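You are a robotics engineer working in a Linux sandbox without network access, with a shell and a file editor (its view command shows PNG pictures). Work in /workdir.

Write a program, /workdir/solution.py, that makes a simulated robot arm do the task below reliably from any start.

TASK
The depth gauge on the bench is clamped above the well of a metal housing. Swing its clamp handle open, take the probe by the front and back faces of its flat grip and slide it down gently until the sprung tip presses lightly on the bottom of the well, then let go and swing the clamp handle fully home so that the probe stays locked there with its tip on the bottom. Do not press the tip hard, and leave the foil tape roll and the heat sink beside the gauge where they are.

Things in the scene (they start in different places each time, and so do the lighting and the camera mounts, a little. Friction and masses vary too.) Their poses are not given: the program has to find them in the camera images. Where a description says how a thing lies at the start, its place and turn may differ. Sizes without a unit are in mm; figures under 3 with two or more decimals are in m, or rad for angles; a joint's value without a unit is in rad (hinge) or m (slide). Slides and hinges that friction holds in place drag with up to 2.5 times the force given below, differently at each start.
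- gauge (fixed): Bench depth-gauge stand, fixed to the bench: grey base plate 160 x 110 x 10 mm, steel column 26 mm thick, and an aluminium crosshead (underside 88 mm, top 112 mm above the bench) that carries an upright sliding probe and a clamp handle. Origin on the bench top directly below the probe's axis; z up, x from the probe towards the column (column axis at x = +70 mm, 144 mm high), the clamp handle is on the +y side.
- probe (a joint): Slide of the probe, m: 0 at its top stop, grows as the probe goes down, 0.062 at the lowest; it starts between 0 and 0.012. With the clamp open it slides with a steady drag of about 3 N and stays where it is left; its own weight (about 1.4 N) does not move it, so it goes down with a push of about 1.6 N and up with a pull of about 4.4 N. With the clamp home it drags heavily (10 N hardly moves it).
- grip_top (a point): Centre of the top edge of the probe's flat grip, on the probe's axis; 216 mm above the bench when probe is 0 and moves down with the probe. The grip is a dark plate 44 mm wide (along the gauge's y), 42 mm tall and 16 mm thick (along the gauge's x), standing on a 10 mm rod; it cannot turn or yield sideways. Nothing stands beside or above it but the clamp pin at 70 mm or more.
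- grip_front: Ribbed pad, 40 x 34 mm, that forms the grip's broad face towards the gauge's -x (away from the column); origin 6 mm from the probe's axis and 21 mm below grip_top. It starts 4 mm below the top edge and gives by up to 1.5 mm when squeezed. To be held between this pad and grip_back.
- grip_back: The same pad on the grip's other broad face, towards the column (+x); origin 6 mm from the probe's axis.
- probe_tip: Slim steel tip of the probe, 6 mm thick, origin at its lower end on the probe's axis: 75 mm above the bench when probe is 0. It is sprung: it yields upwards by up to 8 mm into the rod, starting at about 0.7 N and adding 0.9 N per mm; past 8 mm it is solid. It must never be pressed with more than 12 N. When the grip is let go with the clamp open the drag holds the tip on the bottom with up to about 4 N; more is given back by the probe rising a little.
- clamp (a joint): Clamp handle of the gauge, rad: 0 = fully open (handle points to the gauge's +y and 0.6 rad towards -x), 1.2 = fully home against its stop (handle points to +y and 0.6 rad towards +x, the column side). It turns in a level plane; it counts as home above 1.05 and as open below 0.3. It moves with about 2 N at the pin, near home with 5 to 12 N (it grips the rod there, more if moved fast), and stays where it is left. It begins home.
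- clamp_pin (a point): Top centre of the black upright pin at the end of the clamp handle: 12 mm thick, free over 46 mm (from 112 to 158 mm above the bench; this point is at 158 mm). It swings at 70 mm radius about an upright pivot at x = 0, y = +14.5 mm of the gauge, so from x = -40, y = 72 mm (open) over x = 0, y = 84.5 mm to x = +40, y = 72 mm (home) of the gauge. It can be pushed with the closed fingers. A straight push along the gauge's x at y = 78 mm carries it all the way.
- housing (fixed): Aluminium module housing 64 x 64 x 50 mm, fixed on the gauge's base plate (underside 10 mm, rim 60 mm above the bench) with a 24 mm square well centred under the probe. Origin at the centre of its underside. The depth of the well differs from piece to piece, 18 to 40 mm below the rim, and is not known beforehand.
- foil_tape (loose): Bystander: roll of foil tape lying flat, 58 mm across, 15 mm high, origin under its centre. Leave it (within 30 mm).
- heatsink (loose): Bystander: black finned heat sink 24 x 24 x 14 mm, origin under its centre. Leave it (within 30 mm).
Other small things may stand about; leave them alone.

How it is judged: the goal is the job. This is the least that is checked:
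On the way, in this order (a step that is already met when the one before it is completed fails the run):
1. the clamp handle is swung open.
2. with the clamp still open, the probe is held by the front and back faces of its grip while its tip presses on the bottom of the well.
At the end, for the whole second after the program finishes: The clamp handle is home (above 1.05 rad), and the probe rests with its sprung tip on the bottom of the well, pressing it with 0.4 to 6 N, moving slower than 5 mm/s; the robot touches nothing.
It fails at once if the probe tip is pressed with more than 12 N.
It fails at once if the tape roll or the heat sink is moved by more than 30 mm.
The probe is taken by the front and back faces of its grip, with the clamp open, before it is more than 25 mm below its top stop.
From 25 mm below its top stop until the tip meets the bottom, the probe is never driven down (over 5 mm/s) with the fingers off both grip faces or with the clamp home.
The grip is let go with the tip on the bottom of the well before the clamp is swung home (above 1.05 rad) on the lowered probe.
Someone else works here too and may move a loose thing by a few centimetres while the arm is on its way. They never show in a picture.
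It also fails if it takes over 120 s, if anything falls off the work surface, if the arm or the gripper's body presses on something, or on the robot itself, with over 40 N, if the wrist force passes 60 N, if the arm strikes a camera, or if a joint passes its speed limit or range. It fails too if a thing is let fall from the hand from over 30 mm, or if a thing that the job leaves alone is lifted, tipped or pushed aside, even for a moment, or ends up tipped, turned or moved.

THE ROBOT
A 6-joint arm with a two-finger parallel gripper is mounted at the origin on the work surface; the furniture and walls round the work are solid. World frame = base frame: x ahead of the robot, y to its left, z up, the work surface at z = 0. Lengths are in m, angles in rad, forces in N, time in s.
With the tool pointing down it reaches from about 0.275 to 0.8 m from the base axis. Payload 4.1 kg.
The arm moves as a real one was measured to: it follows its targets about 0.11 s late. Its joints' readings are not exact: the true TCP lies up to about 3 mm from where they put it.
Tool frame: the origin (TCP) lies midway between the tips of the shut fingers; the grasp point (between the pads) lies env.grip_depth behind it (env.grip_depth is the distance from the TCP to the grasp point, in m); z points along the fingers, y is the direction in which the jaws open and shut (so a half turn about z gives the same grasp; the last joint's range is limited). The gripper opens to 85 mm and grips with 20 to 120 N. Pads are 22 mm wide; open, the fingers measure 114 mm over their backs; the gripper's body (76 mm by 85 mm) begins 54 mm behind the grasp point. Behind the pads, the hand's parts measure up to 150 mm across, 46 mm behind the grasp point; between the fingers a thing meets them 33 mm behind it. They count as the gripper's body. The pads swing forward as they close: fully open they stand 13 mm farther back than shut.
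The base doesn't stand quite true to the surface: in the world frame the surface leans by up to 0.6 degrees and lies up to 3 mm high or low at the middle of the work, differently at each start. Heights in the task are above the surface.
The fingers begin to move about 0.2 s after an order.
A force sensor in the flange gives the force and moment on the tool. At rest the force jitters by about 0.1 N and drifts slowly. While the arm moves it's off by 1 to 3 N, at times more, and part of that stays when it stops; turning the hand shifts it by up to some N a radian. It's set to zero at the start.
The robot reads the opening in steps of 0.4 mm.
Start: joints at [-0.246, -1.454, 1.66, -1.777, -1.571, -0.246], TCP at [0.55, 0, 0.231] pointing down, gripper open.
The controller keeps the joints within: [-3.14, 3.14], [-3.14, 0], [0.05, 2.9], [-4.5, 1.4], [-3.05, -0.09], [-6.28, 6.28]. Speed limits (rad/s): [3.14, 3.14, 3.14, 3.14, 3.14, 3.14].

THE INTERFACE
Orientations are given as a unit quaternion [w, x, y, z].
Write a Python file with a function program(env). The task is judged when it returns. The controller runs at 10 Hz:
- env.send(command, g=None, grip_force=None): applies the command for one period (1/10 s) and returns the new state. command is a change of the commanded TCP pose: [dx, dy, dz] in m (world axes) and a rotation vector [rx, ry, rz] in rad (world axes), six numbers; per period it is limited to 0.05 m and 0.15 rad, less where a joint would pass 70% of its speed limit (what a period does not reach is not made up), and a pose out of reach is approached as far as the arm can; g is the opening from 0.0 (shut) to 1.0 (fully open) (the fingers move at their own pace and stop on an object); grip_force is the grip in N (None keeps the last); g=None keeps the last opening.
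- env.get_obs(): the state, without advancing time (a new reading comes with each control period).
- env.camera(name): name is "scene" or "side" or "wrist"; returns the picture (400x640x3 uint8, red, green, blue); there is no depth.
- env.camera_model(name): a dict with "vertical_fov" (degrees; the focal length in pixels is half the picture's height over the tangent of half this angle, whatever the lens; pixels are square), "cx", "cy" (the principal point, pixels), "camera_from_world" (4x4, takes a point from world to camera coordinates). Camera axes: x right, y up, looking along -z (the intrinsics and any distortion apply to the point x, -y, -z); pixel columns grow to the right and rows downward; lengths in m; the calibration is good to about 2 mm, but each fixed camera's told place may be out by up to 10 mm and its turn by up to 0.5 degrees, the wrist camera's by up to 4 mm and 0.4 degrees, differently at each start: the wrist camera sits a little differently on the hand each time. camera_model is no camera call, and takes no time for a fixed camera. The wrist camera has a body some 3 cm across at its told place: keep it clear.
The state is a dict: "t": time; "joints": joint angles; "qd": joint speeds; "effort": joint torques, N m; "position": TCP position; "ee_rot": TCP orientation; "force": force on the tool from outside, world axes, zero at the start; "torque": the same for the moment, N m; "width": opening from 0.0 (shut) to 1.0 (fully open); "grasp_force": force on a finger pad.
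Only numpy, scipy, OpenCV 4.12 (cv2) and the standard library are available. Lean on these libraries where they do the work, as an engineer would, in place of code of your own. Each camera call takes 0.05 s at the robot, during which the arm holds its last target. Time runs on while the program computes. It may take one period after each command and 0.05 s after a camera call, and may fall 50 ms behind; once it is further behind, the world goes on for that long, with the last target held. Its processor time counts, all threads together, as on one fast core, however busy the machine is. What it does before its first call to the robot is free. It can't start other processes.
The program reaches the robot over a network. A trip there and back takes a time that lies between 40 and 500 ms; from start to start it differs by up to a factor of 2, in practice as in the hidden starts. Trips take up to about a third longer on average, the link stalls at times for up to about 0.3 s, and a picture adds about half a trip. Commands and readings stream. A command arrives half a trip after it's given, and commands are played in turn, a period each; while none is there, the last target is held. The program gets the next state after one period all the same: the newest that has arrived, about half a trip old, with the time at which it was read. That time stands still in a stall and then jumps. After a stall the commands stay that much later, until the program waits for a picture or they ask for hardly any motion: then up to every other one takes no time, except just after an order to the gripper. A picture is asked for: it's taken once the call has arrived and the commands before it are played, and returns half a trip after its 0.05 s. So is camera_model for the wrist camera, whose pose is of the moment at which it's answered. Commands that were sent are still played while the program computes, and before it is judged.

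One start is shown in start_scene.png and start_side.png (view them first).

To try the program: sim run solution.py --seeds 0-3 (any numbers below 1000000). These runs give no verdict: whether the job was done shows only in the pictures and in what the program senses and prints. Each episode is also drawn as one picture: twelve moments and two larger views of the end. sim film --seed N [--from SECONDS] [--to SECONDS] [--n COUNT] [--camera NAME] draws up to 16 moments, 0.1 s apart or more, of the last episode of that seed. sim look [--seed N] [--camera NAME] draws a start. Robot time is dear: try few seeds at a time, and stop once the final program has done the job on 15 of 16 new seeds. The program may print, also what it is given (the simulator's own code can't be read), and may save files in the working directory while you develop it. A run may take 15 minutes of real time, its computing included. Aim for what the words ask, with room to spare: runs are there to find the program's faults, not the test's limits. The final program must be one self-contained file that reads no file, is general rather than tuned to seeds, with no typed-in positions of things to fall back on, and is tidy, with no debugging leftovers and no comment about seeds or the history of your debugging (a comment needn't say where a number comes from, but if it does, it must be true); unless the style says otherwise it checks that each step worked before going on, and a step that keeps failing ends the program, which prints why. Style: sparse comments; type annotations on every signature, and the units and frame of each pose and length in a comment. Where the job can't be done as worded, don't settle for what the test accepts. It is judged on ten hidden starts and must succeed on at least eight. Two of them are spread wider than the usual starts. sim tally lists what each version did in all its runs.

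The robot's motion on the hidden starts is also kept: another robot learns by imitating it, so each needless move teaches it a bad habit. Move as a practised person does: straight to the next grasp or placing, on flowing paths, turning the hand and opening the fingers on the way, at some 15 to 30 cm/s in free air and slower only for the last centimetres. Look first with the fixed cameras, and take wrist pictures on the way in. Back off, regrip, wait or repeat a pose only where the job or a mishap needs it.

View /workdir/start_scene.png

View /workdir/start_side.png

```bash
cd /workdir; ls -la; sim --help; sim run --help; sim look --help; sim film --help; nproc; python3 -V
```

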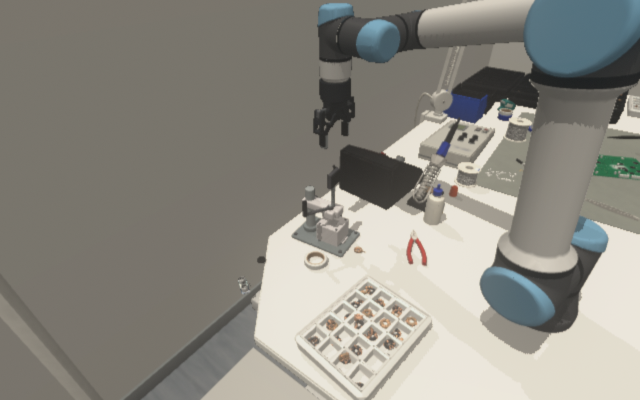

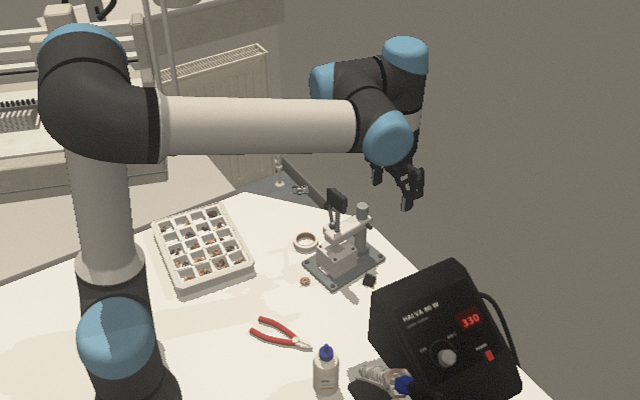

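```text
total 672
drwxr-xr-x  3 agent agent   4096 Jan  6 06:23 .
drwxr-xr-x 23 root  root    4096 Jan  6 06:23 ..
drwxr-xr-x  2 agent agent   4096 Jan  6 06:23 pics
-rw-r--r--  1 agent agent 258086 Jan  1  1970 start_scene.png
-rw-r--r--  1 agent agent 410809 Jan  1  1970 start_side.png
usage: sim [-h] {run,look,film,tally} ...

positional arguments:
  {run,look,film,tally}

options:
  -h, --help            show this help message and exit
usage: sim run [-h] [--seeds SEEDS] [--film] program

positional arguments:
  program

options:
  -h, --help     show this help message and exit
  --seeds SEEDS
  --film
usage: sim look [-h] [--seed SEED] [--camera CAMERA]

options:
  -h, --help       show this help message and exit
  --seed SEED
  --camera CAMERA
usage: sim film [-h] [--seed SEED] [--from START] [--to STOP] [--n N]
                [--camera CAMERA]

options:
  -h, --help       show this help message and exit
  --seed SEED
  --from START
  --to STOP
  --n N
  --camera CAMERA
4
Python 3.13.15
```

```bash
cd /workdir; for s in 0 1 2 3; do for c in scene side wrist; do sim look --seed $s --camera $c; done; done; ls -la . pics; sim tally; python3 -c "import cv2,scipy,numpy;print(cv2.__version__,scipy.__version__,numpy.__version__)"; pip list 2>/dev/null
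```

```text
picture: /workdir/pics/look_1.png
picture: /workdir/pics/look_2.png
picture: /workdir/pics/look_3.png
picture: /workdir/pics/look_4.png
picture: /workdir/pics/look_5.png
picture: /workdir/pics/look_6.png
picture: /workdir/pics/look_7.png
picture: /workdir/pics/look_8.png
picture: /workdir/pics/look_9.png
picture: /workdir/pics/look_10.png
picture: /workdir/pics/look_11.png
picture: /workdir/pics/look_12.png
.:
total 672
drwxr-xr-x  3 agent agent   4096 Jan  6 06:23 .
drwxr-xr-x 23 root  root    4096 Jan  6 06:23 ..
drwxr-xr-x  2 agent agent   4096 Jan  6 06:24 pics
-rw-r--r--  1 agent agent 258086 Jan  1  1970 start_scene.png
-rw-r--r--  1 agent agent 410809 Jan  1  1970 start_side.png

pics:
total 4368
drwxr-xr-x 2 agent agent   4096 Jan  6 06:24 .
drwxr-xr-x 3 agent agent   4096 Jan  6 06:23 ..
-rw-r--r-- 1 agent agent 255935 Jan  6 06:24 look_1.png
-rw-r--r-- 1 agent agent 261415 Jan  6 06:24 look_10.png
-rw-r--r-- 1 agent agent 417784 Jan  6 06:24 look_11.png
-rw-r--r-- 1 agent agent 425363 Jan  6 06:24 look_12.png
-rw-r--r-- 1 agent agent 416787 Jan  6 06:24 look_2.png
-rw-r--r-- 1 agent agent 442264 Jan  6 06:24 look_3.png
-rw-r--r-- 1 agent agent 260339 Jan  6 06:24 look_4.png
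-rw-r--r-- 1 agent agent 416390 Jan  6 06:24 look_5.png
-rw-r--r-- 1 agent agent 418308 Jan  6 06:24 look_6.png
-rw-r--r-- 1 agent agent 273136 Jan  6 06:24 look_7.png
-rw-r--r-- 1 agent agent 421336 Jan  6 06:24 look_8.png
-rw-r--r-- 1 agent agent 439790 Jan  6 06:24 look_9.png
no runs yet
4.12.0 1.16.1 2.3.5
```

```bash
cd /workdir; python3 -c "
import cv2,numpy as np
I=[cv2.imread(f'pics/look_{i}.png') for i in range(1,13)]
print(I[0].shape)
cv2.imwrite('m.png',np.vstack([np.hstack(I[3*i:3*i+3]) for i in range(4)]))"
```

View /workdir/m.png

```text
(400, 640, 3)
```

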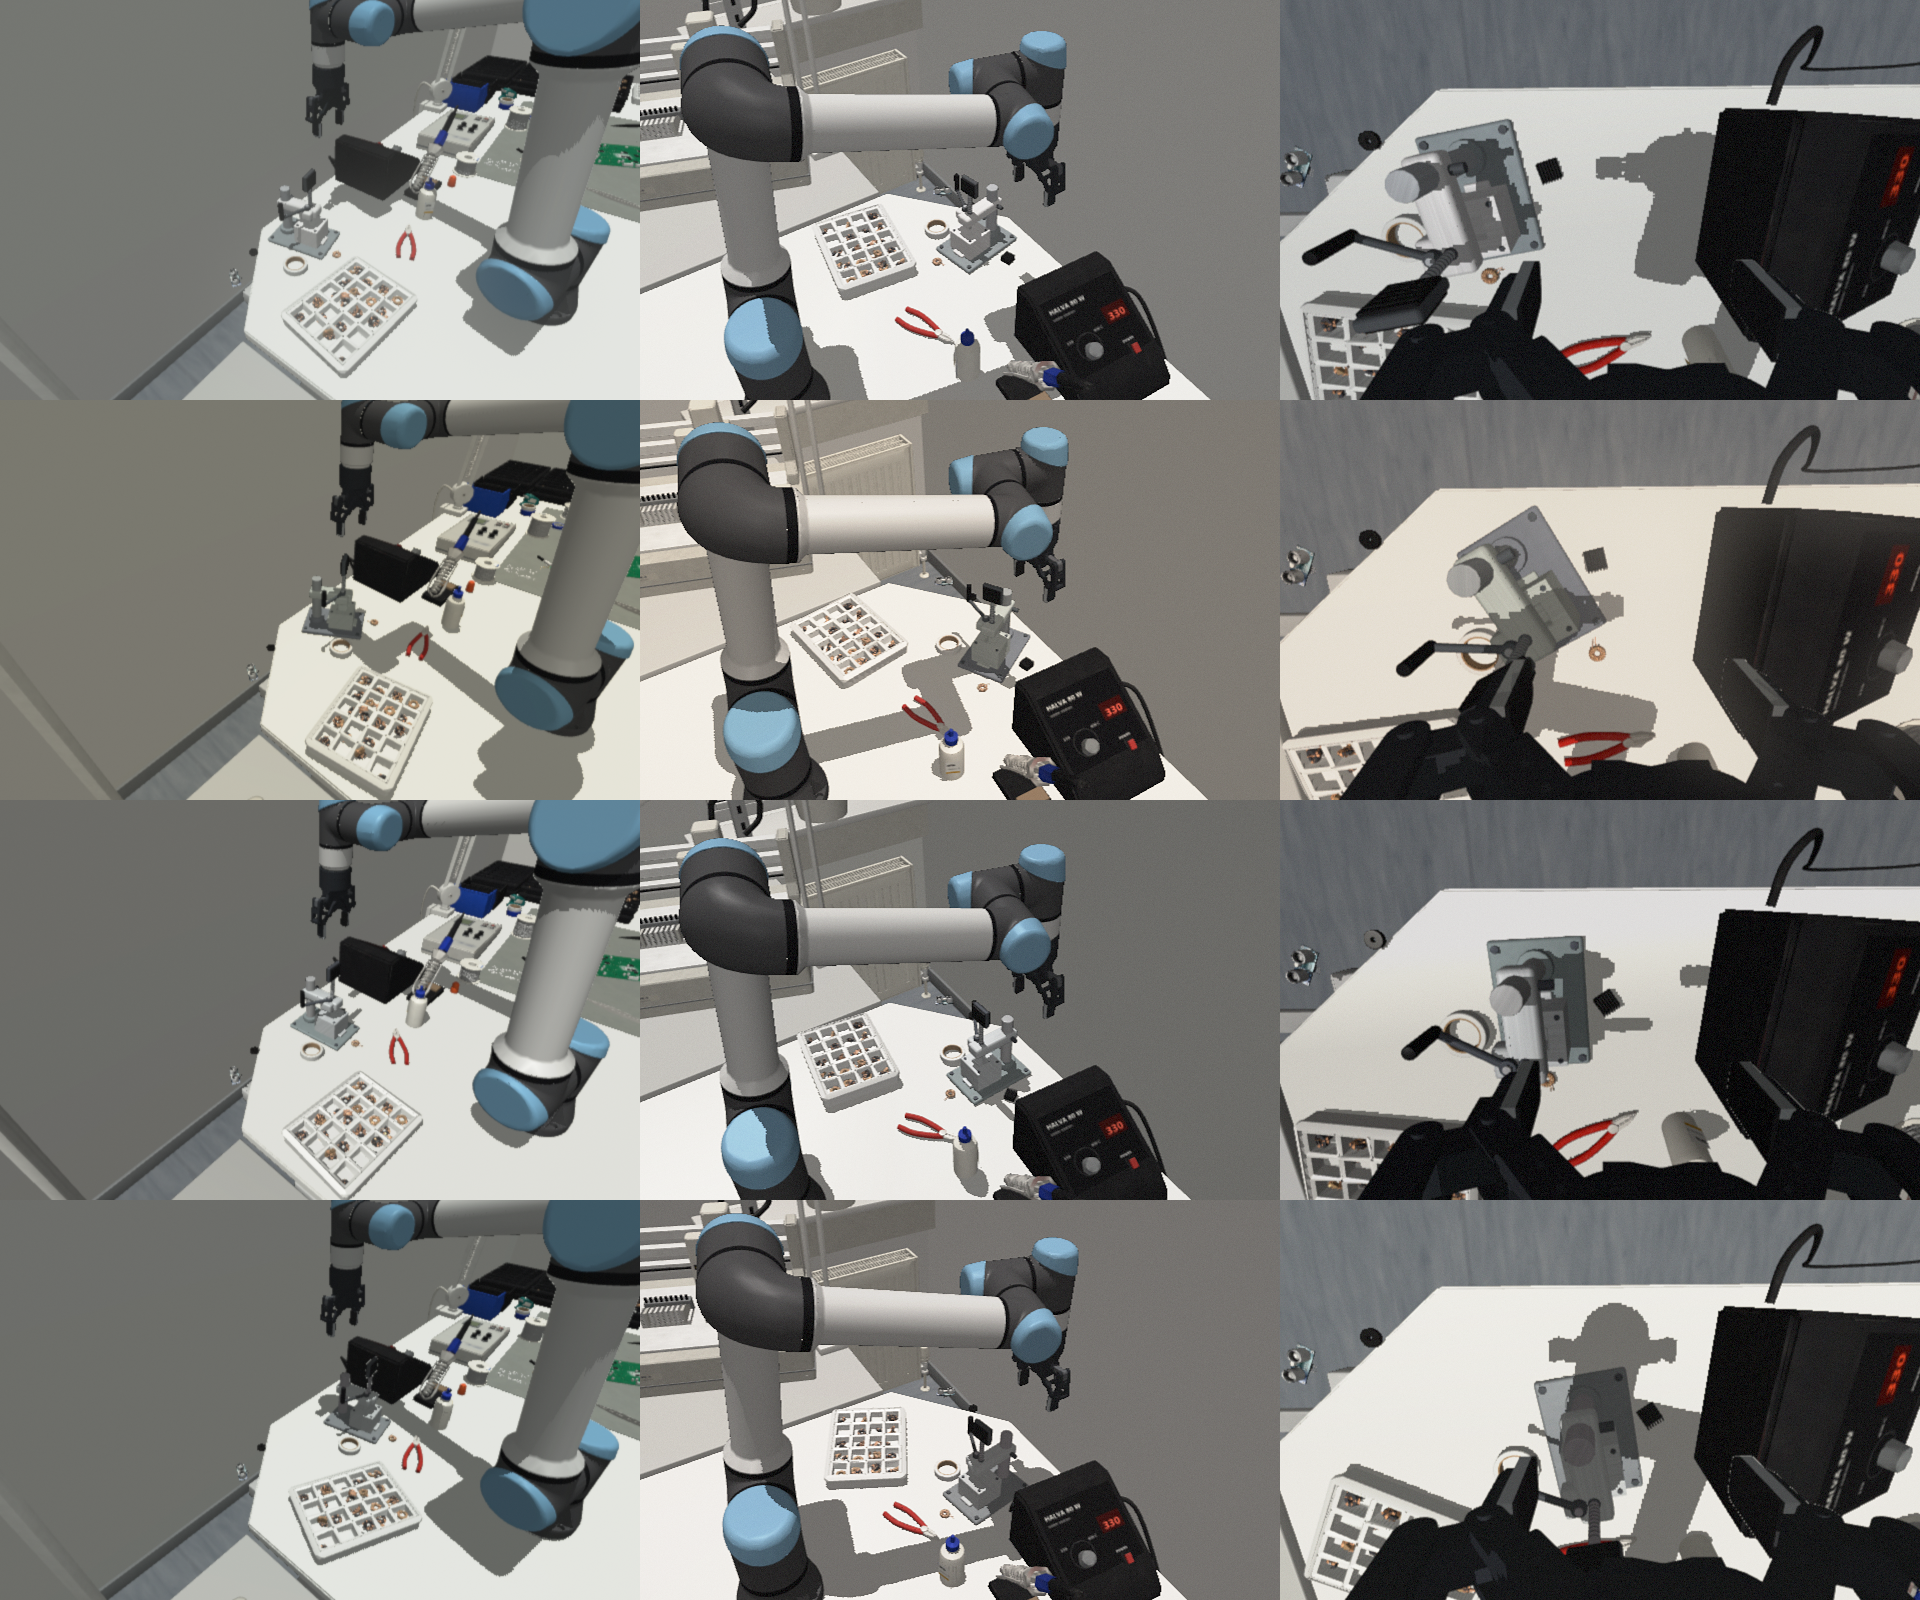

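```bash
cd /workdir; mkdir -p data dev; cat > dev/cap.py <<'E'
import numpy as np, pickle, time, os
def program(env):
    o=env.get_obs(); print(o, env.grip_depth, [a for a in dir(env) if not a.startswith('_')])
    d={'obs':o}
    for c in ('scene','side','wrist'):
        d[c]=(env.camera(c),env.camera_model(c)); print(c,d[c][1], env.get_obs()['t'])
    n=len([f for f in os.listdir('data') if f.startswith('cap')])
    pickle.dump(d,open(f'data/cap{n}.pkl','wb'))
E
sim run dev/cap.py --seeds 0; ls data
```

```text
seed 0: ran (2.43 s)
  peaks (forces smoothed over 0.04 s; joint_speed as a share of its limit): {'wrist_N': 0.02, 'joint_speed': 0.0}
  printed:
    {'t': 0.0, 'joints': array([-0.246132, -1.453512,  1.660056, -1.777284, -1.5708  , -0.24618 ]), 'qd': array([ 0.00106629, -0.00082072, -0.00290247, -0.00039027, -0.00300756,
           -0.00013308]), 'effort': array([-1.69892732e-01, -2.76966472e+01, -2.26858824e+01, -2.52398028e+00,
           -9.85180556e-03,  2.55969975e-03]), 'position': array([ 5.49958849e-01, -9.05357528e-07,  2.31283843e-01]), 'ee_rot': array([-5.08154974e-06,  9.99999999e-01,  2.40000517e-05, -2.77619869e-05]), 'force': array([0., 0., 0.]), 'torque': array([-3.27308889e-05, -4.60534064e-04,  2.78581845e-04]), 'grasp_force': 0.0, 'width': 1.0004918032786885} 0.0187 ['PlanningError', 'camera', 'camera_model', 'get_obs', 'grip_depth', 'send']
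    scene {'vertical_fov': 58.2966329070121, 'cx': 317.6481613660992, 'cy': 200.81865278345646, 'camera_from_world': array([[-0.79282952, -0.6089413 , -0.02473564,  0.45995341],
           [ 0.34763596, -0.48520614,  0.80232428, -0.20406376],
           [-0.50057027,  0.62750737,  0.59637564, -0.78137621],
           [ 0.        ,  0.        ,  0.        ,  1.        ]])} 0.225
    side {'vertical_fov': 36.11042493933559, 'cx': 321.06528830800534, 'cy': 201.65631314687204, 'camera_from_world': array([[ 0.83191456, -0.55431856, -0.02547742, -0.3057748 ],
           [ 0.37092045,  0.52135078,  0.76851245, -0.36802541],
           [-0.41271804, -0.64878679,  0.63932739, -1.10600503],
           [ 0.        ,  0.        ,  0.        ,  1.        ]])} 0.55
    wrist {'vertical_fov': 63.674413338132965, 'cx': 315.2767137761232, 'cy': 199.15992563018597, 'camera_from_world': array([[ 3.14080321e-05, -9.99999993e-01, -1.10204810e-04,
             1.59090806e-02],
           [ 9.57470187e-01,  6.18698921e-05, -2.88532211e-01,
            -4.89703713e-01],
           [ 2.88532216e-01, -9.64555907e-05,  9.57470183e-01,
            -5.39058336e-01],
           [ 0.00000000e+00,  0.00000000e+00,  0.00000000e+00,
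             1.00000000e+00]])} 1.0417
1 run
cap0.pkl
```

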